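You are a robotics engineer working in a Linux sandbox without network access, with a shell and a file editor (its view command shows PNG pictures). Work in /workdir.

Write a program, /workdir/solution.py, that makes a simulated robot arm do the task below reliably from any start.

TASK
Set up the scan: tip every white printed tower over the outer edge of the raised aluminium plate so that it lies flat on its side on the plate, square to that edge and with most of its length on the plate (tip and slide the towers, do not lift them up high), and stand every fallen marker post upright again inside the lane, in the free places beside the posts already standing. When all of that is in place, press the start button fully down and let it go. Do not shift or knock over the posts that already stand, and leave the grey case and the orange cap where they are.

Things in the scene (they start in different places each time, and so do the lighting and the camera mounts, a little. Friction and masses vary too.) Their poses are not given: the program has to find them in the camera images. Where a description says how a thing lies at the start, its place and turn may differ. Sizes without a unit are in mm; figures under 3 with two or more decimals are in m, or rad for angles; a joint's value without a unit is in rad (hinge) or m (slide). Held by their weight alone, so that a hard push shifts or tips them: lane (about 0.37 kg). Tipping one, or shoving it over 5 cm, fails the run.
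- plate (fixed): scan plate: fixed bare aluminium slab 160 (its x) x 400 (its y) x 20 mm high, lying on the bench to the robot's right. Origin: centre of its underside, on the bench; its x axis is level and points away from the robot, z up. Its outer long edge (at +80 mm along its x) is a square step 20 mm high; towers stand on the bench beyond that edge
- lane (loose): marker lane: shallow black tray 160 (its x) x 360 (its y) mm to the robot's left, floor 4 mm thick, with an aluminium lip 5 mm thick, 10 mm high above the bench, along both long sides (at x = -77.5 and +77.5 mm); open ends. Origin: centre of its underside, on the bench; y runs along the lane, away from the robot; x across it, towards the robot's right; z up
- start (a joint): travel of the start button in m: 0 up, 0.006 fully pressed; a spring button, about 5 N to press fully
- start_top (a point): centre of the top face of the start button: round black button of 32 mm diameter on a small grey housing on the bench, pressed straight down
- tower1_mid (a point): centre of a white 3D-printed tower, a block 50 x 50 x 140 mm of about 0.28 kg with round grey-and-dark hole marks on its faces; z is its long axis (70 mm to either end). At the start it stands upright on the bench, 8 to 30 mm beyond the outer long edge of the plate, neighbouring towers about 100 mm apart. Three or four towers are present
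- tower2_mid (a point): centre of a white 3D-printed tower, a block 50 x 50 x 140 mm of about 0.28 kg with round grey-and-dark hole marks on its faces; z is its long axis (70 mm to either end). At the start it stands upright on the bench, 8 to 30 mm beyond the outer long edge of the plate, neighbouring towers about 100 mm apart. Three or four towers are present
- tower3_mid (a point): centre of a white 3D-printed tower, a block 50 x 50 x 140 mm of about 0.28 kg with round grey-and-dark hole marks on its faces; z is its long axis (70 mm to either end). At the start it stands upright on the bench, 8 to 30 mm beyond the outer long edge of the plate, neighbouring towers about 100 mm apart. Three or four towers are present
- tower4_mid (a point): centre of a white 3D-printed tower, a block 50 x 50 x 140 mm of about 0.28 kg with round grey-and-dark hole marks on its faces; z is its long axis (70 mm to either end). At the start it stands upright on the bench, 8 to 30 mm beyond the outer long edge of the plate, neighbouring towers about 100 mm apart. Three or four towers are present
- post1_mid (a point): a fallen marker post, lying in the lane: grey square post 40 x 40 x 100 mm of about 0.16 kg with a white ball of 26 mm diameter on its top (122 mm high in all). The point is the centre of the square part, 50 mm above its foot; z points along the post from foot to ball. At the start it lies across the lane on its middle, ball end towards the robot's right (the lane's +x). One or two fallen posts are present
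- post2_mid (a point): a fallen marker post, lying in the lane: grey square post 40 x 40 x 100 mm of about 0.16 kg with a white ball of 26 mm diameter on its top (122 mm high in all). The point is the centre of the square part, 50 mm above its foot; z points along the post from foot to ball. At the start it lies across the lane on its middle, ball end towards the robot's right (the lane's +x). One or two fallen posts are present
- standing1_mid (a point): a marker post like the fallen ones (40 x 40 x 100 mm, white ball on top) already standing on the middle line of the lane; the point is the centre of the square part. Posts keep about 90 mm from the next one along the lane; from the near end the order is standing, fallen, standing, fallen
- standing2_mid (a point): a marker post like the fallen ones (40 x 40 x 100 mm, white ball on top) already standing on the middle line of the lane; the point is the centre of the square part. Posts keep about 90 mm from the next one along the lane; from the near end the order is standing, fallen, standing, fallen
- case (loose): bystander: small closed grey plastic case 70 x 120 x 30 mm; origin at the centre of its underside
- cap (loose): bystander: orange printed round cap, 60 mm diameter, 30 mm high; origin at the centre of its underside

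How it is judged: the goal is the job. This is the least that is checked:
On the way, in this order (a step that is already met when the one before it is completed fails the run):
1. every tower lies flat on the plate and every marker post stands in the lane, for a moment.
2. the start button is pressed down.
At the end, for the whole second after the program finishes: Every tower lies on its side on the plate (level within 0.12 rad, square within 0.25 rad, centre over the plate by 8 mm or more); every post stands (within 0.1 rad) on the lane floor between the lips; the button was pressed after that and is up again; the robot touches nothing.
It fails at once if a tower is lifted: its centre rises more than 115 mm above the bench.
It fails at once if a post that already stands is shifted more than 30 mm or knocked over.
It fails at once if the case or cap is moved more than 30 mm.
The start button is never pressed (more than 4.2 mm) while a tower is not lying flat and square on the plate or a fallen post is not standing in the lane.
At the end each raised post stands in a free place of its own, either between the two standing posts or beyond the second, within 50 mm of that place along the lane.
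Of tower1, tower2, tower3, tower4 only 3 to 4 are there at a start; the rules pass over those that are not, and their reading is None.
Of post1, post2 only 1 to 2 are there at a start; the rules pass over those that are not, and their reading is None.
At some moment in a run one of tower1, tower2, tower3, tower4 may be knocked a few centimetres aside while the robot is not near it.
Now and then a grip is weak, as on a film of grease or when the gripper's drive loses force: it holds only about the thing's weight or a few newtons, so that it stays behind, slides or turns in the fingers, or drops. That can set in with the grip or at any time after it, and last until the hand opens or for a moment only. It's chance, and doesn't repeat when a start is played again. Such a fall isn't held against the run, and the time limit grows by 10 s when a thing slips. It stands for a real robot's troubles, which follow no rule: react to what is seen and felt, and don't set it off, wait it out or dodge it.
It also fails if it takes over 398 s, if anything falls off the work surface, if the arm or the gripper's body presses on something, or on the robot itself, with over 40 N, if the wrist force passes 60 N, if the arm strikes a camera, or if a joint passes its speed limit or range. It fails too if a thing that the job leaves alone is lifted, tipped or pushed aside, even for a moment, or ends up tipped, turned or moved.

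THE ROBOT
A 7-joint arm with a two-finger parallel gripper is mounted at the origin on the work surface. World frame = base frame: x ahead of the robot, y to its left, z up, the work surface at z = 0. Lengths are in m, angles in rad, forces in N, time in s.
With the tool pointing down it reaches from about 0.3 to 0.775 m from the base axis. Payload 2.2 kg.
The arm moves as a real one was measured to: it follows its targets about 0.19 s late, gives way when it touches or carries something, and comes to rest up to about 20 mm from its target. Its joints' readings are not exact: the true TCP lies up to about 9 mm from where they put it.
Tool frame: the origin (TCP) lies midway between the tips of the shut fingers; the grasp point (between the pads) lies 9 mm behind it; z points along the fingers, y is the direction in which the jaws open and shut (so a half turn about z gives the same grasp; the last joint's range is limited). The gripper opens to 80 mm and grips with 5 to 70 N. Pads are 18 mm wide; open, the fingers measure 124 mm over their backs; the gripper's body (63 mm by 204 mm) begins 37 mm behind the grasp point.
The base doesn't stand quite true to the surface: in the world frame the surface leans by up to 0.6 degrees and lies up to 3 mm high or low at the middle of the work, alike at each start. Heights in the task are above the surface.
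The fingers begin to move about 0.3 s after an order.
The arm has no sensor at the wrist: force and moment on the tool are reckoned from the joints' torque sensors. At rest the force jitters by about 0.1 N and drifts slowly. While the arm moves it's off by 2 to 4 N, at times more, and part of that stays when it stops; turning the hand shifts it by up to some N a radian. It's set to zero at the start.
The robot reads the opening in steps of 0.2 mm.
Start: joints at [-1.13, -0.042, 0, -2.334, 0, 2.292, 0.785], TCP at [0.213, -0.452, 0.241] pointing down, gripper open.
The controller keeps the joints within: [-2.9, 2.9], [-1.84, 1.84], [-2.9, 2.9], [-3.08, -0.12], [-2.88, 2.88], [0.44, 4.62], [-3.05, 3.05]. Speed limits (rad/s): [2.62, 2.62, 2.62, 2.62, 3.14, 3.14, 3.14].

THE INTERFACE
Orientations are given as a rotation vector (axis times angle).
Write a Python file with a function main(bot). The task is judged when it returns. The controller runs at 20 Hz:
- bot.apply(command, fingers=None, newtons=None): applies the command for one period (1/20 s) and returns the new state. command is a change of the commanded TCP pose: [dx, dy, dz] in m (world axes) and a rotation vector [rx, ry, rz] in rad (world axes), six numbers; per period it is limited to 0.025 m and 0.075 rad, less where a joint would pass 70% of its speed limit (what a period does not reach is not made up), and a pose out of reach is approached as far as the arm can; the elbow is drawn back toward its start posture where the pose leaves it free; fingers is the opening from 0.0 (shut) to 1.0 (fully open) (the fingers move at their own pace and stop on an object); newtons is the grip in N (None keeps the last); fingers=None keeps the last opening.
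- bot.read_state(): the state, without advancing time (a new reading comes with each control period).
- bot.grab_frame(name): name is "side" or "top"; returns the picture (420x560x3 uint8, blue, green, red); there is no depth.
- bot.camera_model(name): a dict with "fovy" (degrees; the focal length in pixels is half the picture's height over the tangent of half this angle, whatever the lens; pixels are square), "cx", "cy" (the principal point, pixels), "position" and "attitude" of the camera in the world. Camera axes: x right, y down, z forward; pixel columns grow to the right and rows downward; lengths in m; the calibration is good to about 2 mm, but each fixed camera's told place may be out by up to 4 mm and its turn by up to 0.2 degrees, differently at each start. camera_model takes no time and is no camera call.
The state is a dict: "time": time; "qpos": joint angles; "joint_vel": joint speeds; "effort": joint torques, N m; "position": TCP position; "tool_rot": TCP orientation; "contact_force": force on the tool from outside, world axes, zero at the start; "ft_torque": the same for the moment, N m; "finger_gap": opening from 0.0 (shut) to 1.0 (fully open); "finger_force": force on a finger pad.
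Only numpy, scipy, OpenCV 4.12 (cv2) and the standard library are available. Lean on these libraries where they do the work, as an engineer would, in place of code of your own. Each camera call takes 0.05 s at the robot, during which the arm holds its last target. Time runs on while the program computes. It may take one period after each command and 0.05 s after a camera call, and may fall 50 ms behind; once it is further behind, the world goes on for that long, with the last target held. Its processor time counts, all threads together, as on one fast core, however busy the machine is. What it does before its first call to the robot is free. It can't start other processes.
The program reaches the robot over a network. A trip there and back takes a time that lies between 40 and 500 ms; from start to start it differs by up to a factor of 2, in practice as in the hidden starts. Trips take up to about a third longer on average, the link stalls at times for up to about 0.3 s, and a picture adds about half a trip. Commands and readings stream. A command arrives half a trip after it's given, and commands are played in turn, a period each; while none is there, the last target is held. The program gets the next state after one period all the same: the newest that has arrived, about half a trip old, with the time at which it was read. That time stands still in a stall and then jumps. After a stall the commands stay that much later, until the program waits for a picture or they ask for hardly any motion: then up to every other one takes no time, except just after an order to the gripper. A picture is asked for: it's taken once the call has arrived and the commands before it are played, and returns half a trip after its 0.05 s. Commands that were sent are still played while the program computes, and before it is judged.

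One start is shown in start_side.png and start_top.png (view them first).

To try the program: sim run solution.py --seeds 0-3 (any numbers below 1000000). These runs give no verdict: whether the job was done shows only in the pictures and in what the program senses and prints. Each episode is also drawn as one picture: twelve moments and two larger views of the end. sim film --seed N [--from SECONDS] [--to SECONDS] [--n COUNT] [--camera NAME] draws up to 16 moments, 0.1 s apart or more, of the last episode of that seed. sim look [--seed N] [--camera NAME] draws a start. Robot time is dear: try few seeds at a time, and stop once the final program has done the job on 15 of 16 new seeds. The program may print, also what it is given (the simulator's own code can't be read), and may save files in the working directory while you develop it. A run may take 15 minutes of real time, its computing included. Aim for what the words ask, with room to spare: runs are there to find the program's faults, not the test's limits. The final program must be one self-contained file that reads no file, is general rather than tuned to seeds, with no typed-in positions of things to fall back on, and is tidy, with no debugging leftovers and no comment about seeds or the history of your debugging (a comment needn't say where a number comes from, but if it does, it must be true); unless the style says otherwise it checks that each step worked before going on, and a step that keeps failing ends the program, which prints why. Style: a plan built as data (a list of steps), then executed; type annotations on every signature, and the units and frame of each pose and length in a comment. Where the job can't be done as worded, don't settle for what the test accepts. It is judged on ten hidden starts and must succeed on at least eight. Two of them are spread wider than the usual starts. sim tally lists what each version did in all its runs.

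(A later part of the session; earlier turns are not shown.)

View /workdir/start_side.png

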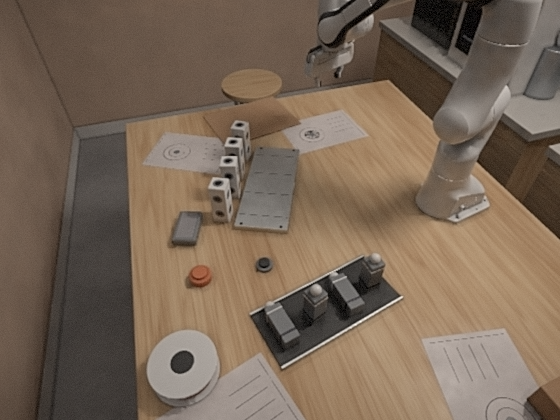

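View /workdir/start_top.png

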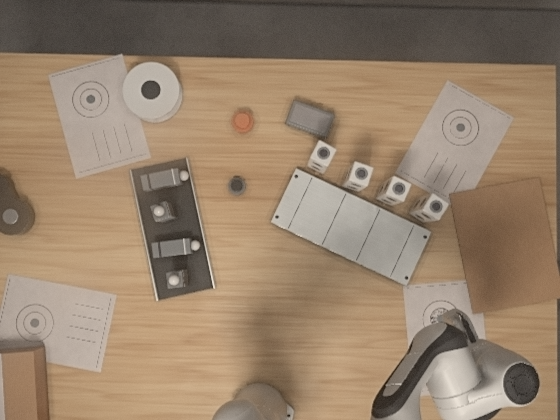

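```bash
cd /workdir; mkdir -p parts; cat > parts/a_vision.py <<'E'
"""Set up the scan: lay the towers on the plate, raise the fallen posts, press start.

Units are m, rad, N and s unless a comment says px (picture pixels).
Frames:
  base   the robot's frame, in which it reports and takes poses.
  bench  the base frame levelled onto the work surface (z = 0), as the cameras see it.
         Things and planned hand poses are in this frame unless a comment says otherwise.
  thing  origin at a thing's centre, z up; x runs along a lying post (towards its ball) or
         tower. The plate's and the lane's axes are those of the task description.
  tool   origin at the grasp point between the pads, z along the fingers, y along the jaws.
"""
from __future__ import annotations

from collections import deque
from dataclasses import dataclass, field, replace
from functools import partial
from itertools import product
from typing import Any, Callable, Iterable, Sequence

import cv2
import numpy as np
from scipy.ndimage import maximum_filter
from scipy.optimize import least_squares
from scipy.spatial.transform import Rotation

Array = np.ndarray
UP = np.array([0.0, 0.0, 1.0])

# Sizes of the things, m.
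PLATE_TOP, PLATE_EDGE = 0.020, 0.080    # height; outer edge along the plate's x
LANE_FLOOR, LANE_INSIDE = 0.004, 0.075  # floor height; half the width between the lips
TOWER_WIDTH, TOWER_LENGTH = 0.050, 0.140
POST_WIDTH, POST_LENGTH, POST_PITCH = 0.040, 0.100, 0.090
BALL_RADIUS, BALL_AHEAD = 0.013, 0.059  # the latter from the centre of the square part
MARK_RADIUS, MARK_APART = 0.016, 0.064  # the round marks on a tower
BUTTON_RADIUS, HOUSING_RADIUS = 0.016, 0.024
BUTTON_TOP, HOUSING_TOP = 0.030, 0.020  # heights as the cameras show them

SEARCH_X, SEARCH_Y = (0.10, 0.88), (-0.62, 0.56)  # what the arm can work on, m, bench


class StepFailed(Exception):
    """An attempt went wrong; the message says how."""


def wrap(angle: float, period: float = 2 * np.pi) -> float:
    """The angle (rad) brought to within half a period of zero."""
    return (angle + period / 2) % period - period / 2


# ------------------------------------------------------------------ models of the things

# What an outline looks like: weights on the steps (inside minus outside) in log brightness
# and in warmth of colour. ANY stands for a step of unknown sign.
DARK, BRIGHT, GREY, WARM, ANY = (-1.0, 0.0), (1.0, 0.0), (0.0, -1.0), (0.0, 1.0), (0.0, 0.0)


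def polygon(corners: Array, look: tuple[float, float], spacing: float) -> Array:
    """Edge probes round anticlockwise corners (m): rows of point, tangent and look."""
    rows = []
    for a, b in zip(corners, np.roll(corners, -1, axis=0)):
        length = np.linalg.norm(b - a)
        count = max(1, round(length / spacing))
        rows += [np.r_[a + (b - a) * (k + 0.5) / count, (b - a) / length, look]
                 for k in range(count)]
    return np.array(rows)


def rectangle(x: float, y: float, z: float, look: tuple[float, float],
              spacing: float = 0.012) -> Array:
    """Probes round a level x by y rectangle at height z (m, thing frame)."""
    signs = np.array([(1, 1, 2), (-1, 1, 2), (-1, -1, 2), (1, -1, 2)])
    return polygon(signs * (x, y, z) / 2, look, spacing)


def circle(x: float, z: float, radius: float, look: tuple[float, float]) -> Array:
    """Probes round a level circle about (x, 0, z) (m, thing frame)."""
    return np.array([(x + radius * np.cos(a), radius * np.sin(a), z,
                      -np.sin(a), np.cos(a), 0, *look)
                     for a in np.linspace(0, 2 * np.pi, 16, endpoint=False)])


@dataclass(frozen=True, eq=False)
class Model:
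    """How a kind of thing looks from above, and the room it takes (m, thing frame)."""
    name: str
    size: tuple[float, float, float]
    probes: Array
    ball: tuple[float, float, float] | None = None  # centre of a post's ball


PLATE = Model("plate", (0.160, 0.400, PLATE_TOP), rectangle(0.160, 0.400, 0.010, GREY, 0.02))
LANE = Model("lane", (0.160, 0.360, 0.010), rectangle(0.160, 0.360, 0.0, GREY, 0.02))
CASE = Model("case", (0.070, 0.120, 0.030), rectangle(0.070, 0.120, 0.010, GREY))
CAP = Model("cap", (0.060, 0.060, 0.030), circle(0, 0.005, 0.030, WARM))
BUTTON = Model("button", (2 * HOUSING_RADIUS, 2 * HOUSING_RADIUS, BUTTON_TOP), np.vstack([
    circle(0, BUTTON_TOP / 2, BUTTON_RADIUS, DARK),
    circle(0, HOUSING_TOP - BUTTON_TOP / 2, HOUSING_RADIUS, GREY)]))
STANDING_TOWER = Model("standing tower", (TOWER_WIDTH, TOWER_WIDTH, TOWER_LENGTH), np.vstack([
    rectangle(TOWER_WIDTH, TOWER_WIDTH, TOWER_LENGTH / 2, ANY),
    circle(0, TOWER_LENGTH / 2, MARK_RADIUS, DARK)]))
LYING_TOWER = Model("lying tower", (TOWER_LENGTH, TOWER_WIDTH, TOWER_WIDTH), np.vstack([
    rectangle(TOWER_LENGTH, TOWER_WIDTH, TOWER_WIDTH / 2, ANY, 0.02),
    circle(MARK_APART / 2, TOWER_WIDTH / 2, MARK_RADIUS, DARK),
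    circle(-MARK_APART / 2, TOWER_WIDTH / 2, MARK_RADIUS, DARK)]))
STANDING_POST = Model("standing post", (POST_WIDTH, POST_WIDTH, POST_LENGTH),
                      rectangle(POST_WIDTH, POST_WIDTH, POST_LENGTH / 2, ANY), (0, 0, BALL_AHEAD))
LYING_POST = Model("lying post", (POST_LENGTH, POST_WIDTH, POST_WIDTH),
                   rectangle(POST_LENGTH, POST_WIDTH, POST_WIDTH / 2, ANY), (BALL_AHEAD, 0, 0))


@dataclass(frozen=True, eq=False)
class Thing:
    """A model at a pose."""
    model: Model
    centre: Array       # m, bench
    yaw: float = 0.0    # rad, about the bench's z
    pitch: float = 0.0  # rad, about the thing's y

    @property
    def axes(self) -> Array:
        """Rotation matrix from the thing's frame to the bench frame."""
        return Rotation.from_euler("ZY", (self.yaw, self.pitch)).as_matrix()

    def local(self, point: Array) -> Array:
        """Bench points in the thing's frame, m."""
        return (point - self.centre) @ self.axes

    def at(self, x: float, y: float, height: float) -> Array:
        """The bench point (m) at x, y of the thing's frame and a height above the bench."""
        return np.r_[(self.centre + self.axes @ (x, y, 0))[:2], height]


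# -------------------------------------------------------------------------------- vision

@dataclass(frozen=True, eq=False)
class Camera:
    """A pinhole camera."""
    position: Array   # m, bench
    axes: Array       # rotation matrix, camera to bench
    focal: float      # px
    principal: Array  # px

    def project(self, points: Array) -> Array:
        """Pixels of bench points (m)."""
        seen = (points - self.position) @ self.axes
        return seen[..., :2] / seen[..., 2:] * self.focal + self.principal

    def ground(self, pixel: Array, height: float) -> Array:
        """The bench point (m) at the given height that a pixel shows."""
        ray = self.axes @ np.r_[(pixel - self.principal) / self.focal, 1.0]
        return self.position + ray * (height - self.position[2]) / ray[2]

    def moved(self, change: Array, pivot: Array) -> Camera:
        """The camera turned by change[3:] (rad) about the pivot and shifted by change[:3] (m)."""
        turn = Rotation.from_rotvec(change[3:]).as_matrix()
        return replace(self, axes=turn @ self.axes,
                       position=pivot + turn @ (self.position - pivot) + change[:3])


@dataclass(frozen=True, eq=False)
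class View:
    """A picture, as log brightness and warmth of colour per pixel, with its camera."""
    camera: Camera
    channels: Array

    @staticmethod
    def of(camera: Camera, picture: Array) -> View:
        """The view for a blue-green-red picture."""
        bgr = cv2.GaussianBlur(picture.astype(np.float32), (0, 0), 0.6) + 12
        warmth = 1.5 * np.log(bgr[..., 2] / bgr[..., 0])
        return View(camera, np.dstack([np.log(bgr.mean(axis=2)), warmth]))

    def sample(self, pixels: Array) -> Array:
        """Both channels at an array of sub-pixel places."""
        grid = pixels.reshape(-1, pixels.shape[-2], 2).astype(np.float32)
        return cv2.remap(self.channels, grid, None, cv2.INTER_LINEAR,
                         borderMode=cv2.BORDER_REPLICATE).reshape(pixels.shape)

    def contrast(self, pixels: Array, normals: Array, looks: Array) -> Array:
        """Strength of the expected step across outline pixels with outward normals."""
        step = self.sample(pixels - 1.1 * normals) - self.sample(pixels + 1.1 * normals)
        return np.where(looks.any(axis=-1), (step * looks).sum(axis=-1),
                        np.linalg.norm(step, axis=-1) - 0.04)


def outline(camera: Camera, thing: Thing) -> tuple[Array, Array, Array]:
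    """A thing's probes in the picture: pixels, outward unit normals and looks."""
    axes, probes = thing.axes, thing.model.probes
    points = thing.centre + probes[:, :3] @ axes.T
    pixels = camera.project(points)
    along = camera.project(points + 1e-3 * probes[:, 3:6] @ axes.T) - pixels
    normals = along[:, ::-1] * (-1, 1) / np.linalg.norm(along, axis=1, keepdims=True)
    looks = probes[:, 6:]
    if thing.model.ball is not None:
        ball = thing.centre + axes @ thing.model.ball
        ring = circle(0, 0, 1.0, BRIGHT)
        rim = camera.project(ball + BALL_RADIUS * ring[:, :3] @ camera.axes.T)
        pixels, normals = np.vstack([pixels, rim]), np.vstack([normals, ring[:, :2]])
        looks = np.vstack([looks, ring[:, 6:]])
    return pixels, normals, looks


def support(view: View, thing: Thing) -> float:
    """How well the picture bears a thing out, up to 1."""
    return float(np.tanh(view.contrast(*outline(view.camera, thing)) / 0.25).mean())


def find_edges(view: View, thing: Thing, reach: float) -> tuple[Array, Array, Array]:
    """The best edge within reach (px) of each probe: pixels, normals and weights."""
    pixels, normals, looks = outline(view.camera, thing)
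    offsets = np.arange(-reach, reach + 0.1, 0.25)
    strength = view.contrast(pixels + offsets[:, None, None] * normals, normals, looks)
    best = (strength * np.exp(-0.5 * (offsets[:, None] / reach) ** 2)).argmax(axis=0)
    peak = strength[best, np.arange(len(best))]
    weights = np.clip(peak / 0.25, 0, 1) * (np.abs(offsets[best]) < reach)
    return pixels + offsets[best, None] * normals, normals, weights


def edge_errors(camera: Camera, thing: Thing, edges: tuple[Array, Array, Array]) -> Array:
    """Weighted distances (px) from a thing's outline to the edges found for it."""
    pixels, normals, weights = edges
    return weights * ((outline(camera, thing)[0] - pixels) * normals).sum(axis=1)


def nudged(thing: Thing, change: Array) -> Thing:
    """The thing changed by x, y (m), yaw (rad) and, if given, z (m) and pitch (rad)."""
    x, y, yaw, z, pitch = np.pad(change, (0, 5 - len(change)))
    return Thing(thing.model, thing.centre + (x, y, z), thing.yaw + yaw, thing.pitch + pitch)


def refine(views: Sequence[View], thing: Thing, reaches: Sequence[float] = (2.5, 1.5),
           airborne: bool = False) -> Thing:
    """The thing fitted to the edges; if airborne, its height and pitch are fitted too."""
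    leeway = np.array([0.01, 0.01, 0.2, 0.01, 0.1])[:5 if airborne else 3]  # m and rad
    for reach in reaches:
        edges = [find_edges(view, thing, reach) for view in views]

        def errors(change: Array) -> Array:
            moved = nudged(thing, change * leeway)
            return np.concatenate([change] + [edge_errors(view.camera, moved, found)
                                              for view, found in zip(views, edges)])

        fit = least_squares(errors, np.zeros(len(leeway)), loss="soft_l1", f_scale=0.5, max_nfev=4)
        thing = nudged(thing, fit.x * leeway)
    return thing


def align_cameras(views: Sequence[View], things: Sequence[Thing], reach: float) -> list[View]:
    """The views with their cameras corrected to agree on things that rest on the bench."""
    mount = np.array([0.003] * 3 + [0.002] * 3)       # doubt in a camera's pose, m and rad
    bench = np.array([0, 0, 0.003, 0.008, 0.008, 0])  # doubt in the surface's pose, m and rad
    leeway = np.array([0.02, 0.02, 0.2])              # a thing's x, y (m) and yaw (rad)
    middle = np.mean([thing.centre for thing in things], axis=0)
    edges = [[find_edges(view, thing, reach) for thing in things] for view in views]
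    split = 6 * (len(views) + 1)

    def cameras(x: Array) -> list[Camera]:
        common, *own = x[:split].reshape(-1, 6)
        return [view.camera.moved(change * mount, view.camera.position).moved(common * bench, middle)
                for view, change in zip(views, own)]

    def errors(x: Array) -> Array:
        moved = [nudged(thing, change * leeway)
                 for thing, change in zip(things, x[split:].reshape(-1, 3))]
        return np.concatenate([0.7 * x] + [edge_errors(camera, thing, found)
                                           for camera, row in zip(cameras(x), edges)
                                           for thing, found in zip(moved, row)])

    fit = least_squares(errors, np.zeros(split + 3 * len(things)), loss="soft_l1", max_nfev=6)
    return [replace(view, camera=camera) for view, camera in zip(views, cameras(fit.x))]


def find_slab(top: View, model: Model, mask: Callable[[Array, Array], Array]) -> Thing:
    """The place where a model's footprint best fills a mask of (brightness, warmth) pixels.

    Both channels are given relative to the wood of the bench.
    """
    cell, rim = 0.005, 0.015  # m: grid of the search; width of the border that must be empty
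    x, y = np.meshgrid(np.arange(*SEARCH_X, cell), np.arange(*SEARCH_Y, cell), indexing="ij")
    plan = top.sample(top.camera.project(np.dstack([x, y, np.full_like(x, model.size[2])])))
    plan -= np.median(plan, axis=(0, 1))
    filled = mask(plan[..., 0], plan[..., 1]).astype(np.float32)
    half = np.array(model.size[:2]) / 2
    count = int((np.linalg.norm(half) + rim) / cell) + 1
    offsets = np.moveaxis(np.mgrid[-count:count + 1, -count:count + 1], 0, -1) * cell
    found = []
    for yaw in np.arange(-np.pi / 2, np.pi / 2, 0.05):
        turn = Rotation.from_euler("z", yaw).as_matrix()[:2, :2]
        outside = (np.abs(offsets @ turn) - half).max(axis=-1)
        inner, border = outside < 0, (outside >= 0) & (outside < rim)
        kernel = inner / inner.sum() - 0.7 * border / border.sum()
        match = cv2.filter2D(filled, -1, kernel.astype(np.float32))
        found.append((match.max(), match.argmax(), yaw))
    match, index, yaw = max(found)
    if match < 0.4:
        raise StepFailed(f"the {model.name} is not to be seen")
    place = np.array([x.flat[index], y.flat[index], model.size[2] / 2])
    return refine([top], Thing(model, place, yaw), (3.0, 2.0))


def find_spots(top: View, radius: float, look: tuple[float, float], least: float) -> list[Array]:
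    """Pixels of round spots of about the given radius (m) over the bench, clearest first."""
    size = radius * top.camera.focal / (top.camera.position[2] - 0.06)  # px
    image = top.channels @ np.array(look, np.float32)

    def shifted(offset: Array) -> Array:
        return cv2.warpAffine(image, np.c_[np.eye(2), offset], image.shape[::-1],
                              borderMode=cv2.BORDER_REPLICATE)

    votes = np.mean([np.tanh((shifted(0.55 * size * ray) - shifted(1.3 * size * ray)) / 0.4)
                     for ray in circle(0, 0, 1.0, look)[:, :2]], axis=0)
    votes = cv2.GaussianBlur(votes, (0, 0), 1.0)
    peaks = np.argwhere((votes == maximum_filter(votes, 9)) & (votes > least))
    spots = [peak[::-1].astype(float) for peak in sorted(peaks, key=lambda p: -votes[tuple(p)])]
    places = [top.camera.ground(spot, 0.06) for spot in spots]
    return [spot for spot, (x, y, _) in zip(spots, places)
            if SEARCH_X[0] < x < SEARCH_X[1] and SEARCH_Y[0] < y < SEARCH_Y[1]]


@dataclass(frozen=True)
class Guess:
    """One way to explain a round spot."""
    model: Model
    height: float                     # m, of the thing's centre above the bench
    spot: tuple[float, float, float]  # m, the spot in the thing's frame
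    turns: float                      # rad, the range of yaw to try
    airborne: bool = False            # whether it may rest askew on something


def explain(views: Sequence[View], spots: Iterable[Array], guesses: Sequence[Guess],
            least: float) -> list[Thing]:
    """The things that best explain the spots of the top view, clearest first, none overlapping."""
    top, found = views[0], []
    for spot, guess in product(spots, guesses):
        anchor = top.camera.ground(spot, guess.height + guess.spot[2])
        tries = [Thing(guess.model, anchor - Rotation.from_euler("z", yaw).apply(guess.spot), yaw)
                 for yaw in np.arange(0, guess.turns, 0.1)]
        thing = max(tries, key=partial(support, top))
        if support(top, thing) < 0.5 * least:
            continue
        thing = refine([top], thing, (2.5,))
        thing = refine(views, thing, airborne=guess.airborne)
        scores = [support(view, thing) for view in views]
        if DEBUG: print('   ', thing.model.name, np.round(thing.centre, 3), np.round([thing.yaw, thing.pitch], 2), np.round(scores, 2))
        if np.mean(scores) > least and min(scores) > 0.5 * least:
            found.append((np.mean(scores), thing))
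    things: list[Thing] = []
    for _, thing in sorted(found, key=lambda pair: -pair[0]):
        if not any(overlap(thing, other) or overlap(other, thing) for other in things):
            things.append(thing)
    return things


def overlap(a: Thing, b: Thing) -> bool:
    """Whether the middle line of a runs through the footprint of b."""
    ends = np.linspace(-0.5, 0.5, 5)[:, None] * (a.model.size[0] - a.model.size[1])
    line = b.local(a.centre + ends * a.axes[:, 0])
    return bool((np.abs(line[:, :2]) < np.array(b.model.size[:2]) / 2 + 0.005).all(axis=1).any())


def find_towers(views: Sequence[View]) -> list[Thing]:
    """All towers, standing or lying."""
    mark = (MARK_APART / 2, 0, TOWER_WIDTH / 2)
    return explain(views, find_spots(views[0], MARK_RADIUS, DARK, 0.6), [
        Guess(STANDING_TOWER, TOWER_LENGTH / 2, (0, 0, TOWER_LENGTH / 2), np.pi / 2),
        Guess(LYING_TOWER, PLATE_TOP + TOWER_WIDTH / 2, mark, 2 * np.pi, airborne=True),
        Guess(LYING_TOWER, TOWER_WIDTH / 2, mark, 2 * np.pi, airborne=True)], 0.5)


def find_posts(views: Sequence[View]) -> list[Thing]:
    """All posts, standing or lying."""
    return explain(views, find_spots(views[0], BALL_RADIUS, BRIGHT, 0.4), [
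        Guess(STANDING_POST, LANE_FLOOR + POST_LENGTH / 2, STANDING_POST.ball, np.pi / 2),
        Guess(LYING_POST, LANE_FLOOR + POST_WIDTH / 2, LYING_POST.ball, 2 * np.pi, airborne=True)],
        0.4)


def find_button(views: Sequence[View]) -> Thing:
    """The start button."""
    found = explain(views, find_spots(views[0], HOUSING_RADIUS, GREY, 0.4),
                    [Guess(BUTTON, BUTTON_TOP / 2, (0, 0, BUTTON_TOP / 2), 0.1, AIR)], 0.4)
    if not found:
        raise StepFailed("the start button is not to be seen")
    return found[0]


def told_camera(told: dict[str, Any], rows: int) -> Camera:
    """The camera as the robot describes it, for pictures that many px high."""
    return Camera(np.array(told["position"]), Rotation.from_rotvec(told["attitude"]).as_matrix(),
                  rows / 2 / np.tan(np.radians(told["fovy"]) / 2), np.array([told["cx"], told["cy"]]))

DEBUG = False
AIR = True
E
cat > tv.py <<'E'
import sys,pickle,glob,time; sys.path.insert(0,'parts')
import a_vision as V
from a_vision import *
np.set_printoptions(suppress=True,linewidth=200)
def draw(view,img,things,K=3):
    im=cv2.resize(img,None,fx=K,fy=K,interpolation=cv2.INTER_CUBIC)
    for t in things:
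        for p in outline(view.camera,t)[0]: cv2.circle(im,tuple(np.round((p+.5)*K-.5).astype(int)),1,(0,0,255),-1)
    return im
if __name__=='__main__':
  V.DEBUG=len(sys.argv)>1
  for f in (sys.argv[1:] or sorted(glob.glob('data/s*.pkl'))):
    d=pickle.load(open(f,'rb'));t0=time.time()
    views=[View.of(told_camera(d[n+'_cam'],420),d[n][0]) for n in('top','side')]; v0=views
    plate=find_slab(views[0],PLATE,lambda b,w:(w<-.3)&(b>-.45))
    lane=find_slab(views[0],LANE,lambda b,w:(w<-.3)&(b<-.45))
    case=find_slab(views[0],CASE,lambda b,w:(w<-.3))
    cap=find_slab(views[0],CAP,lambda b,w:(w>.3))
    views=align_cameras(views,[plate,lane],7);t1=time.time()
    tw=find_towers(views);po=find_posts(views);t2=time.time()
    plate=refine(views,plate)
    views=align_cameras(views,[plate]+tw+po,2);t3=time.time()
    tw=find_towers(views);po=find_posts(views);b=find_button(views);plate=refine(views,plate);lane=refine(views[:1],lane)
    print(f,np.round([t1-t0,t2-t1,t3-t2],2),'plate',plate.centre.round(3),round(plate.yaw,2),'lane',lane.centre.round(3),round(lane.yaw,2),'btn',b.centre.round(4),[round(support(v,b),2) for v in views],'cam',[((a.camera.position-c.camera.position)*1e3).round() for a,c in zip(views,v0)])
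    print('   T',[(t.model.name[0],*(plate.local(t.centre)[:2]*1e3).round().astype(int).tolist(),round(float(wrap(t.yaw-plate.yaw,np.pi/2)),2),*[round(support(v,t),2) for v in views]) for t in tw])
    print('   P',[(t.model.name[0],*(lane.local(t.centre)*1e3+[0,0,5]).round().astype(int).tolist(),round(float(wrap(t.yaw-lane.yaw,np.pi/2)),2),round(float(t.pitch),2),*[round(support(v,t),2) for v in views]) for t in po])
    if V.DEBUG: cv2.imwrite('pics/a.png',np.vstack([draw(v,d[n][0],[plate,lane,case,cap,b]+tw+po)[250:1150] for v,n in zip(views,('top','side'))]))
E
python3 tv.py data/s12.pkl
```

View /workdir/pics/a.png

```text
    standing tower [ 0.629 -0.196  0.07 ] [1.13 0.  ] [0.89 0.57]
    lying tower [ 0.613 -0.225  0.045] [0.68 0.01] [0.6  0.42]
    lying tower [ 0.618 -0.227  0.025] [ 0.7  -0.07] [0.59 0.14]
    standing tower [ 0.586 -0.286  0.07 ] [1.11 0.  ] [0.91 0.69]
    lying tower [ 0.565 -0.319  0.045] [0.6  0.08] [0.58 0.19]
    lying tower [ 0.569 -0.323  0.023] [ 0.64 -0.  ] [0.62 0.25]
    standing tower [ 0.531 -0.368  0.07 ] [0.93 0.  ] [0.86 0.86]
    lying tower [ 0.504 -0.391  0.042] [ 0.13 -0.01] [0.57 0.33]
    lying tower [ 0.504 -0.395  0.031] [0.16 0.05] [0.56 0.28]
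    standing tower [ 0.47  -0.456  0.07 ] [1.02 0.  ] [0.84 0.86]
    lying tower [ 0.476 -0.445  0.047] [4.54 0.03] [0.58 0.38]
    lying tower [ 0.477 -0.452  0.022] [4.52 0.04] [0.59 0.36]
    standing tower [ 0.229 -0.503  0.07 ] [1.53 0.  ] [ 0.46 -0.04]
    lying tower [ 0.219 -0.492  0.044] [4.6  0.17] [0.51 0.08]
    lying tower [ 0.219 -0.497  0.039] [4.6  0.13] [0.49 0.06]
    standing tower [ 0.497 -0.323  0.07 ] [0.4 0. ] [0.42 0.09]
    lying tower [ 0.488 -0.368  0.041] [1.06 0.02] [0.47 0.4 ]
    lying tower [ 0.519 -0.365  0.023] [ 2.16 -0.05] [0.56 0.27]
    standing tower [ 0.482 -0.395  0.07 ] [0.95 0.  ] [0.49 0.07]
    lying tower [ 0.476 -0.446  0.047] [ 1.4 -0. ] [0.58 0.37]
    lying tower [ 0.477 -0.452  0.024] [ 1.34 -0.02] [0.59 0.39]
    standing tower [ 0.442 -0.405  0.07 ] [0.54 0.  ] [ 0.36 -0.  ]
    lying tower [ 0.454 -0.45   0.046] [ 2.14 -0.02] [0.52 0.33]
    lying tower [ 0.455 -0.454  0.026] [ 2.06 -0.1 ] [0.57 0.32]
    standing tower [ 0.542 -0.314  0.07 ] [0.87 0.  ] [0.4  0.16]
    lying tower [ 0.565 -0.319  0.043] [ 3.74 -0.1 ] [0.57 0.16]
    lying tower [ 0.567 -0.321  0.025] [ 3.72 -0.02] [0.57 0.21]
    standing tower [ 0.583 -0.24   0.07 ] [0.12 0.  ] [0.44 0.26]
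    lying tower [ 0.612 -0.229  0.047] [ 3.92 -0.07] [0.56 0.49]
    lying tower [ 0.616 -0.231  0.026] [ 3.92 -0.01] [0.55 0.19]
    standing tower [0.327 0.262 0.07 ] [1.32 0.  ] [0.57 0.07]
    lying tower [0.35  0.286 0.045] [ 3.38 -0.05] [0.49 0.03]
    lying tower [0.349 0.291 0.023] [ 3.37 -0.06] [0.49 0.17]
    standing tower [ 0.254 -0.494  0.07 ] [1.33 0.  ] [ 0.32 -0.05]
    lying tower [ 0.225 -0.481  0.051] [5.19 0.14] [0.32 0.16]
    lying tower [ 0.22  -0.491  0.024] [5.21 0.09] [ 0.31 -0.03]
    standing tower [ 0.187 -0.398  0.07 ] [0.19 0.  ] [0.37 0.04]
    lying tower [ 0.198 -0.444  0.047] [2.35 0.01] [0.37 0.01]
    lying tower [ 0.195 -0.451  0.024] [2.36 0.02] [ 0.38 -0.04]
    standing post [0.441 0.195 0.054] [0.17 0.  ] [0.71 0.02]
    lying post [0.425 0.271 0.023] [4.97 0.  ] [0.89 0.76]
    standing post [0.332 0.242 0.054] [0.24 0.  ] [0.87 0.75]
    lying post [0.345 0.205 0.026] [ 1.91 -0.02] [0.65 0.31]
    standing post [0.508 0.275 0.054] [0.29 0.  ] [0.77 0.76]
    lying post [0.548 0.344 0.022] [ 4.07 -0.01] [0.63 0.31]
    standing post [0.603 0.23  0.054] [1.42 0.  ] [ 0.62 -0.02]
    lying post [0.597 0.305 0.019] [ 5.02 -0.04] [0.85 0.68]
    standing post [ 0.581 -0.272  0.054] [-0.01  0.  ] [0.58 0.25]
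    lying post [ 0.583 -0.228  0.023] [ 4.81 -0.01] [0.57 0.2 ]
    standing post [ 0.627 -0.178  0.054] [0.39 0.  ] [0.47 0.12]
    lying post [ 0.625 -0.247  0.018] [1.32 0.15] [0.55 0.16]
    standing post [ 0.608 -0.205  0.054] [0.3 0. ] [0.55 0.35]
    lying post [ 0.598 -0.271  0.029] [ 1.22 -0.01] [0.53 0.22]
    standing post [ 0.528 -0.352  0.054] [0.23 0.  ] [0.54 0.27]
    lying post [ 0.539 -0.314  0.027] [4.57 0.02] [0.56 0.13]
    standing post [ 0.135 -0.404  0.054] [0.87 0.  ] [ 0.43 -0.06]
    lying post [ 0.103 -0.367  0.035] [ 4.91 -0.04] [0.52 0.09]
    standing post [ 0.568 -0.299  0.054] [0.05 0.  ] [0.48 0.35]
    lying post [ 0.582 -0.261  0.022] [4.61 0.  ] [0.56 0.07]
    standing post [ 0.639 -0.22   0.054] [0.52 0.  ] [0.43 0.27]
    lying post [ 0.614 -0.187  0.022] [ 5.42 -0.12] [0.52 0.19]
    standing post [ 0.469 -0.438  0.054] [0.08 0.  ] [0.5  0.29]
    lying post [ 0.474 -0.406  0.022] [4.65 0.01] [0.5  0.08]
    standing post [ 0.464 -0.41   0.054] [0.96 0.  ] [0.52 0.21]
    lying post [ 0.491 -0.383  0.015] [4.2  0.01] [0.6  0.38]
    standing post [0.502 0.245 0.054] [1.1 0. ] [0.42 0.13]
    lying post [0.536 0.314 0.025] [ 4.19 -0.07] [0.54 0.21]
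    standing post [ 0.595 -0.31   0.054] [0.7 0. ] [0.39 0.2 ]
    lying post [ 0.572 -0.28   0.028] [5.27 0.02] [0.56 0.25]
    standing post [ 0.519 -0.327  0.054] [-0.04  0.  ] [0.55 0.21]
    lying post [ 0.549 -0.293  0.021] [4.28 0.05] [0.62 0.52]
    standing post [ 0.648 -0.194  0.054] [0. 0.] [0.32 0.03]
    lying post [ 0.611 -0.226  0.022] [ 0.38 -0.  ] [0.53 0.33]
    standing post [ 0.475 -0.484  0.054] [0.92 0.  ] [0.39 0.25]
    lying post [ 0.462 -0.458  0.028] [ 4.99 -0.04] [0.5  0.39]
    standing post [ 0.246 -0.437  0.054] [0.52 0.  ] [0.37 0.17]
    lying post [ 0.204 -0.521  0.017] [1.09 0.05] [0.43 0.01]
    standing post [ 0.607 -0.286  0.054] [0.68 0.  ] [ 0.38 -0.02]
    lying post [ 0.565 -0.323  0.023] [ 0.37 -0.01] [0.45 0.25]
    standing post [ 0.49  -0.461  0.054] [0.55 0.  ] [ 0.37 -0.04]
    lying post [ 0.442 -0.461  0.028] [ 5.78 -0.  ] [0.44 0.3 ]
    standing post [ 0.536 -0.396  0.054] [0.53 0.  ] [0.34 0.18]
    lying post [ 0.52  -0.364  0.023] [ 5.08 -0.03] [0.51 0.37]
    standing post [ 0.507 -0.38   0.054] [0.39 0.  ] [0.36 0.25]
    lying post [ 0.47  -0.438  0.026] [ 0.67 -0.  ] [0.45 0.24]
    standing post [0.349 0.216 0.054] [0.82 0.  ] [0.48 0.34]
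    lying post [0.295 0.268 0.026] [ 5.65 -0.01] [0.5  0.03]
    standing post [ 0.549 -0.373  0.054] [0.68 0.  ] [0.28 0.12]
    lying post [ 0.503 -0.405  0.027] [ 0.21 -0.03] [0.49 0.35]
    standing post [0.335 0.212 0.054] [1.43 0.  ] [0.54 0.03]
    lying post [0.352 0.28  0.022] [ 4.24 -0.11] [0.57 0.22]
    standing post [ 0.188 -0.496  0.054] [0.86 0.  ] [0.33 0.03]
    lying post [ 0.227 -0.547  0.023] [2.81 0.01] [0.44 0.09]
    standing post [ 0.451 -0.471  0.054] [1.48 0.  ] [0.38 0.3 ]
    lying post [ 0.505 -0.483  0.025] [ 3.44 -0.09] [0.44 0.3 ]
    standing post [ 0.255 -0.478  0.054] [1.11 0.  ] [0.4  0.06]
    lying post [ 0.198 -0.468  0.021] [ 5.54 -0.12] [ 0.46 -0.05]
    standing post [0.571 0.322 0.054] [1.48 0.  ] [0.36 0.23]
    lying post [0.601 0.292 0.02 ] [1.9  0.01] [0.51 0.67]
    standing post [0.429 0.213 0.054] [1.35 0.  ] [0.3  0.08]
    lying post [0.473 0.201 0.025] [2.55 0.09] [0.41 0.26]
    standing post [0.443 0.218 0.054] [0.77 0.  ] [0.35 0.15]
    lying post [0.417 0.187 0.027] [1.11 0.15] [0.4  0.18]
    standing post [ 0.569 -0.252  0.054] [0.48 0.  ] [ 0.43 -0.02]
    lying post [ 0.601 -0.211  0.024] [4.28 0.  ] [0.56 0.24]
    standing post [ 0.23  -0.525  0.054] [-0.03  0.  ] [0.42 0.01]
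    lying post [ 0.201 -0.497  0.023] [ 4.96 -0.06] [0.51 0.16]
    standing post [0.582 0.327 0.054] [1.56 0.  ] [ 0.39 -0.1 ]
    lying post [0.536 0.335 0.023] [0.3  0.04] [0.4  0.26]
    standing post [0.588 0.253 0.054] [1.16 0.  ] [0.36 0.18]
    lying post [0.597 0.329 0.023] [4.76 0.08] [0.45 0.31]
    standing post [ 0.475 -0.332  0.054] [0.55 0.  ] [0.35 0.06]
    lying post [ 0.465 -0.417  0.016] [ 1.41 -0.04] [0.44 0.48]
    standing post [ 0.422 -0.415  0.054] [-0.03  0.  ] [0.36 0.15]
    lying post [ 0.444 -0.384  0.029] [ 4.3  -0.01] [0.36 0.39]
    standing post [0.606 0.258 0.054] [1.05 0.  ] [0.42 0.14]
    lying post [0.584 0.325 0.024] [5.31 0.05] [0.44 0.21]
    standing tower [ 0.629 -0.195  0.07 ] [1.14 0.  ] [0.9 0.7]
    lying tower [ 0.614 -0.223  0.046] [ 0.69 -0.03] [0.59 0.39]
    lying tower [ 0.619 -0.225  0.024] [ 0.69 -0.06] [0.59 0.11]
    standing tower [ 0.586 -0.285  0.07 ] [1.11 0.  ] [0.91 0.8 ]
    lying tower [ 0.565 -0.318  0.044] [0.59 0.1 ] [0.59 0.15]
    lying tower [ 0.57  -0.322  0.024] [ 0.66 -0.01] [0.6  0.28]
    standing tower [ 0.531 -0.367  0.07 ] [0.92 0.  ] [0.86 0.91]
    lying tower [ 0.505 -0.39   0.041] [0.12 0.  ] [0.57 0.32]
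    lying tower [ 0.505 -0.393  0.034] [0.17 0.02] [0.57 0.27]
    standing tower [ 0.47  -0.454  0.07 ] [1.02 0.  ] [0.85 0.89]
    lying tower [ 0.477 -0.444  0.046] [4.55 0.01] [0.58 0.3 ]
    lying tower [ 0.478 -0.452  0.022] [4.51 0.03] [0.59 0.38]
    standing tower [ 0.229 -0.501  0.07 ] [1.55 0.  ] [ 0.45 -0.04]
    lying tower [ 0.22  -0.491  0.043] [4.6  0.17] [0.5  0.08]
    lying tower [ 0.219 -0.495  0.04 ] [4.6  0.14] [0.5  0.07]
    standing tower [ 0.498 -0.321  0.07 ] [0.42 0.  ] [0.43 0.09]
    lying tower [ 0.488 -0.366  0.041] [1.06 0.01] [0.48 0.41]
    lying tower [ 0.52  -0.364  0.023] [ 2.16 -0.04] [0.56 0.27]
    standing tower [ 0.483 -0.393  0.07 ] [0.92 0.  ] [0.49 0.14]
    lying tower [ 0.477 -0.446  0.044] [1.4  0.01] [0.58 0.29]
    lying tower [ 0.479 -0.452  0.022] [ 1.31 -0.02] [0.57 0.43]
    standing tower [ 0.442 -0.404  0.07 ] [0.54 0.  ] [ 0.35 -0.01]
    lying tower [ 0.455 -0.448  0.048] [ 2.09 -0.03] [0.52 0.33]
    lying tower [ 0.456 -0.453  0.025] [ 2.04 -0.08] [0.59 0.35]
    standing tower [ 0.542 -0.312  0.07 ] [0.88 0.  ] [0.4  0.21]
    lying tower [ 0.565 -0.317  0.045] [ 3.72 -0.09] [0.58 0.15]
    lying tower [ 0.57  -0.32   0.024] [3.77 0.02] [0.59 0.28]
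    standing tower [ 0.583 -0.238  0.07 ] [0.1 0. ] [0.43 0.26]
    lying tower [ 0.613 -0.228  0.048] [ 3.93 -0.05] [0.56 0.48]
    lying tower [ 0.619 -0.23   0.023] [3.95 0.03] [0.55 0.15]
    standing tower [0.327 0.264 0.07 ] [1.33 0.  ] [0.59 0.08]
    lying tower [0.35  0.287 0.045] [ 3.37 -0.05] [0.49 0.04]
    lying tower [0.35  0.292 0.023] [ 3.36 -0.04] [0.49 0.15]
    standing tower [ 0.254 -0.493  0.07 ] [1.34 0.  ] [ 0.33 -0.05]
    lying tower [ 0.225 -0.482  0.05 ] [5.19 0.12] [0.33 0.15]
    lying tower [ 0.222 -0.489  0.027] [5.21 0.1 ] [ 0.31 -0.05]
    standing tower [ 0.188 -0.398  0.07 ] [0.24 0.  ] [ 0.4  -0.01]
    lying tower [ 0.199 -0.443  0.047] [2.35 0.  ] [0.37 0.02]
    lying tower [ 0.195 -0.45   0.025] [2.36 0.01] [ 0.37 -0.04]
    standing post [0.441 0.197 0.054] [0.17 0.  ] [0.71 0.02]
    lying post [0.425 0.272 0.023] [4.97 0.01] [0.9  0.77]
    standing post [0.333 0.243 0.054] [0.24 0.  ] [0.87 0.77]
    lying post [0.345 0.206 0.024] [1.9  0.01] [0.65 0.23]
    standing post [0.508 0.276 0.054] [0.29 0.  ] [0.77 0.81]
    lying post [0.548 0.344 0.024] [ 4.07 -0.01] [0.63 0.32]
    standing post [0.603 0.231 0.054] [1.43 0.  ] [ 0.63 -0.02]
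    lying post [0.597 0.305 0.021] [ 5.02 -0.03] [0.86 0.67]
    standing post [ 0.582 -0.271  0.054] [0.02 0.  ] [0.57 0.23]
    lying post [ 0.584 -0.227  0.023] [ 4.8  -0.03] [0.58 0.19]
    standing post [ 0.627 -0.178  0.054] [0.45 0.  ] [0.51 0.13]
    lying post [ 0.625 -0.246  0.019] [1.32 0.15] [0.55 0.2 ]
    standing post [ 0.609 -0.203  0.054] [0.28 0.  ] [0.55 0.37]
    lying post [ 0.599 -0.271  0.026] [1.2  0.09] [0.53 0.25]
    standing post [ 0.529 -0.35   0.054] [0.24 0.  ] [0.55 0.28]
    lying post [ 0.54  -0.313  0.025] [4.57 0.02] [0.56 0.11]
    standing post [ 0.135 -0.403  0.054] [0.88 0.  ] [ 0.43 -0.06]
    lying post [ 0.103 -0.366  0.033] [ 4.91 -0.04] [0.52 0.09]
    standing post [ 0.569 -0.298  0.054] [0.04 0.  ] [0.48 0.37]
    lying post [ 0.583 -0.259  0.023] [4.62 0.01] [0.58 0.1 ]
    standing post [ 0.64  -0.22   0.054] [0.52 0.  ] [0.39 0.33]
    lying post [ 0.614 -0.186  0.023] [ 5.43 -0.12] [0.53 0.19]
    standing post [ 0.469 -0.437  0.054] [0.1 0. ] [0.5 0.3]
    lying post [ 0.474 -0.405  0.025] [4.66 0.01] [0.5  0.09]
    standing post [ 0.464 -0.408  0.054] [0.97 0.  ] [0.52 0.2 ]
    lying post [ 0.491 -0.382  0.016] [4.21 0.01] [0.61 0.37]
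    standing post [0.503 0.246 0.054] [1.11 0.  ] [0.42 0.17]
    lying post [0.536 0.315 0.026] [ 4.19 -0.05] [0.53 0.21]
    standing post [ 0.596 -0.308  0.054] [0.71 0.  ] [0.39 0.21]
    lying post [ 0.572 -0.281  0.023] [5.32 0.09] [0.57 0.23]
    standing post [ 0.519 -0.325  0.054] [-0.04  0.  ] [0.55 0.25]
    lying post [ 0.549 -0.291  0.022] [4.29 0.06] [0.62 0.51]
    standing post [ 0.649 -0.193  0.054] [-0.08  0.  ] [ 0.33 -0.05]
    lying post [ 0.612 -0.225  0.023] [0.38 0.01] [0.53 0.32]
    standing post [ 0.475 -0.483  0.054] [0.95 0.  ] [0.39 0.24]
    lying post [ 0.462 -0.459  0.027] [4.99 0.02] [0.56 0.32]
    standing post [ 0.246 -0.435  0.054] [0.56 0.  ] [0.36 0.16]
    lying post [ 0.205 -0.52   0.016] [1.1  0.04] [0.43 0.01]
    standing post [ 0.608 -0.284  0.054] [0.62 0.  ] [ 0.39 -0.02]
    lying post [ 0.566 -0.322  0.025] [0.37 0.  ] [0.45 0.24]
    standing post [ 0.49  -0.46   0.054] [-0.05  0.  ] [ 0.37 -0.03]
    lying post [ 0.442 -0.46   0.029] [ 5.78 -0.01] [0.44 0.3 ]
    standing post [ 0.537 -0.395  0.054] [0.54 0.  ] [0.34 0.24]
    lying post [ 0.52  -0.363  0.024] [ 5.08 -0.01] [0.52 0.36]
    standing post [ 0.507 -0.379  0.054] [0.36 0.  ] [0.35 0.27]
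    lying post [ 0.47  -0.438  0.021] [0.64 0.09] [0.46 0.32]
    standing post [0.349 0.217 0.054] [0.81 0.  ] [0.49 0.33]
    lying post [0.296 0.269 0.024] [ 5.65 -0.05] [0.48 0.06]
    standing post [ 0.549 -0.372  0.054] [0.69 0.  ] [0.28 0.06]
    lying post [ 0.504 -0.404  0.026] [ 0.21 -0.04] [0.47 0.32]
    standing post [0.335 0.213 0.054] [1.42 0.  ] [0.57 0.04]
    lying post [0.353 0.281 0.022] [ 4.24 -0.1 ] [0.58 0.22]
    standing post [ 0.188 -0.495  0.054] [0.86 0.  ] [0.34 0.02]
    lying post [ 0.228 -0.547  0.023] [ 2.81 -0.  ] [0.44 0.09]
    standing post [ 0.452 -0.47   0.054] [1.47 0.  ] [0.38 0.27]
    lying post [ 0.506 -0.481  0.027] [ 3.44 -0.07] [0.44 0.29]
    standing post [ 0.256 -0.477  0.054] [1.11 0.  ] [0.4  0.07]
    lying post [ 0.199 -0.467  0.021] [ 5.54 -0.13] [ 0.47 -0.05]
    standing post [0.571 0.323 0.054] [1.45 0.  ] [0.37 0.22]
    lying post [0.602 0.292 0.021] [1.9  0.01] [0.51 0.66]
    standing post [0.428 0.216 0.054] [1.28 0.  ] [0.3 0.1]
    lying post [0.365 0.242 0.024] [ 6.15 -0.  ] [0.4  0.27]
    standing post [0.443 0.219 0.054] [0.77 0.  ] [0.35 0.14]
    lying post [0.412 0.191 0.026] [0.99 0.1 ] [0.4  0.18]
    standing post [ 0.57  -0.251  0.054] [0.44 0.  ] [0.41 0.2 ]
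    lying post [ 0.603 -0.211  0.024] [4.25 0.03] [0.51 0.3 ]
    standing post [ 0.23  -0.524  0.054] [-0.04  0.  ] [0.42 0.01]
    lying post [ 0.201 -0.496  0.023] [ 4.96 -0.05] [0.51 0.16]
    standing post [0.582 0.328 0.054] [1.61 0.  ] [ 0.38 -0.1 ]
    lying post [0.537 0.335 0.023] [0.29 0.03] [0.4  0.28]
    standing post [0.588 0.254 0.054] [1.11 0.  ] [0.35 0.2 ]
    lying post [0.598 0.329 0.024] [4.75 0.06] [0.44 0.31]
    standing post [ 0.476 -0.331  0.054] [0.54 0.  ] [0.35 0.07]
    lying post [ 0.466 -0.416  0.018] [ 1.4  -0.02] [0.43 0.49]
    standing post [ 0.422 -0.413  0.054] [-0.02  0.  ] [0.36 0.17]
    lying post [ 0.444 -0.383  0.028] [ 4.3  -0.02] [0.35 0.4 ]
    standing post [0.606 0.258 0.054] [1.01 0.  ] [0.41 0.14]
    lying post [0.584 0.326 0.026] [5.34 0.04] [0.46 0.19]
    button [0.603 0.03  0.006] [0.03 0.03] [0.68 0.33]
    button [ 0.65  -0.21   0.018] [-0.03 -0.2 ] [ 0.65 -0.02]
    button [ 0.601 -0.305  0.026] [-0.04 -0.17] [0.64 0.07]
    button [ 0.541 -0.396  0.014] [-0.02 -0.08] [ 0.6  -0.01]
    button [ 0.473 -0.489  0.02 ] [ 0.01 -0.04] [0.58 0.09]
    button [0.296 0.29  0.008] [-0.    0.01] [0.44 0.04]
data/s12.pkl [0.71 2.47 1.27] plate [ 0.45  -0.264  0.01 ] -0.55 lane [0.461 0.272 0.005] -1.34 btn [0.6031 0.0301 0.0055] [0.68, 0.33] cam [array([ 11.,   4., -13.]), array([  5.,  -2., -13.])]
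   T [('s', 123, -45, -0.1, 0.86, 0.91), ('s', 117, -151, 0.0, 0.85, 0.89), ('s', 127, 54, 0.09, 0.91, 0.8), ('s', 116, 153, 0.12, 0.9, 0.7)]
   P [('l', -8, -34, 23, 0.03, 0.01, 0.9, 0.77), ('s', -1, -131, 54, 0.0, 0.0, 0.87, 0.77), ('s', 6, 47, 54, 0.06, 0.0, 0.77, 0.81), ('l', -1, 141, 21, 0.08, -0.03, 0.86, 0.67), ('l', 568, -44, 22, -0.65, 0.06, 0.62, 0.51), ('l', 643, -121, 16, -0.73, 0.01, 0.61, 0.37), ('l', -50, 102, 24, 0.69, -0.01, 0.63, 0.32), ('s', 496, 35, 54, 0.05, 0.0, 0.55, 0.37), ('l', 711, -167, 27, 0.04, 0.02, 0.56, 0.32), ('s', 27, -121, 54, 0.58, 0.0, 0.49, 0.33)]
```

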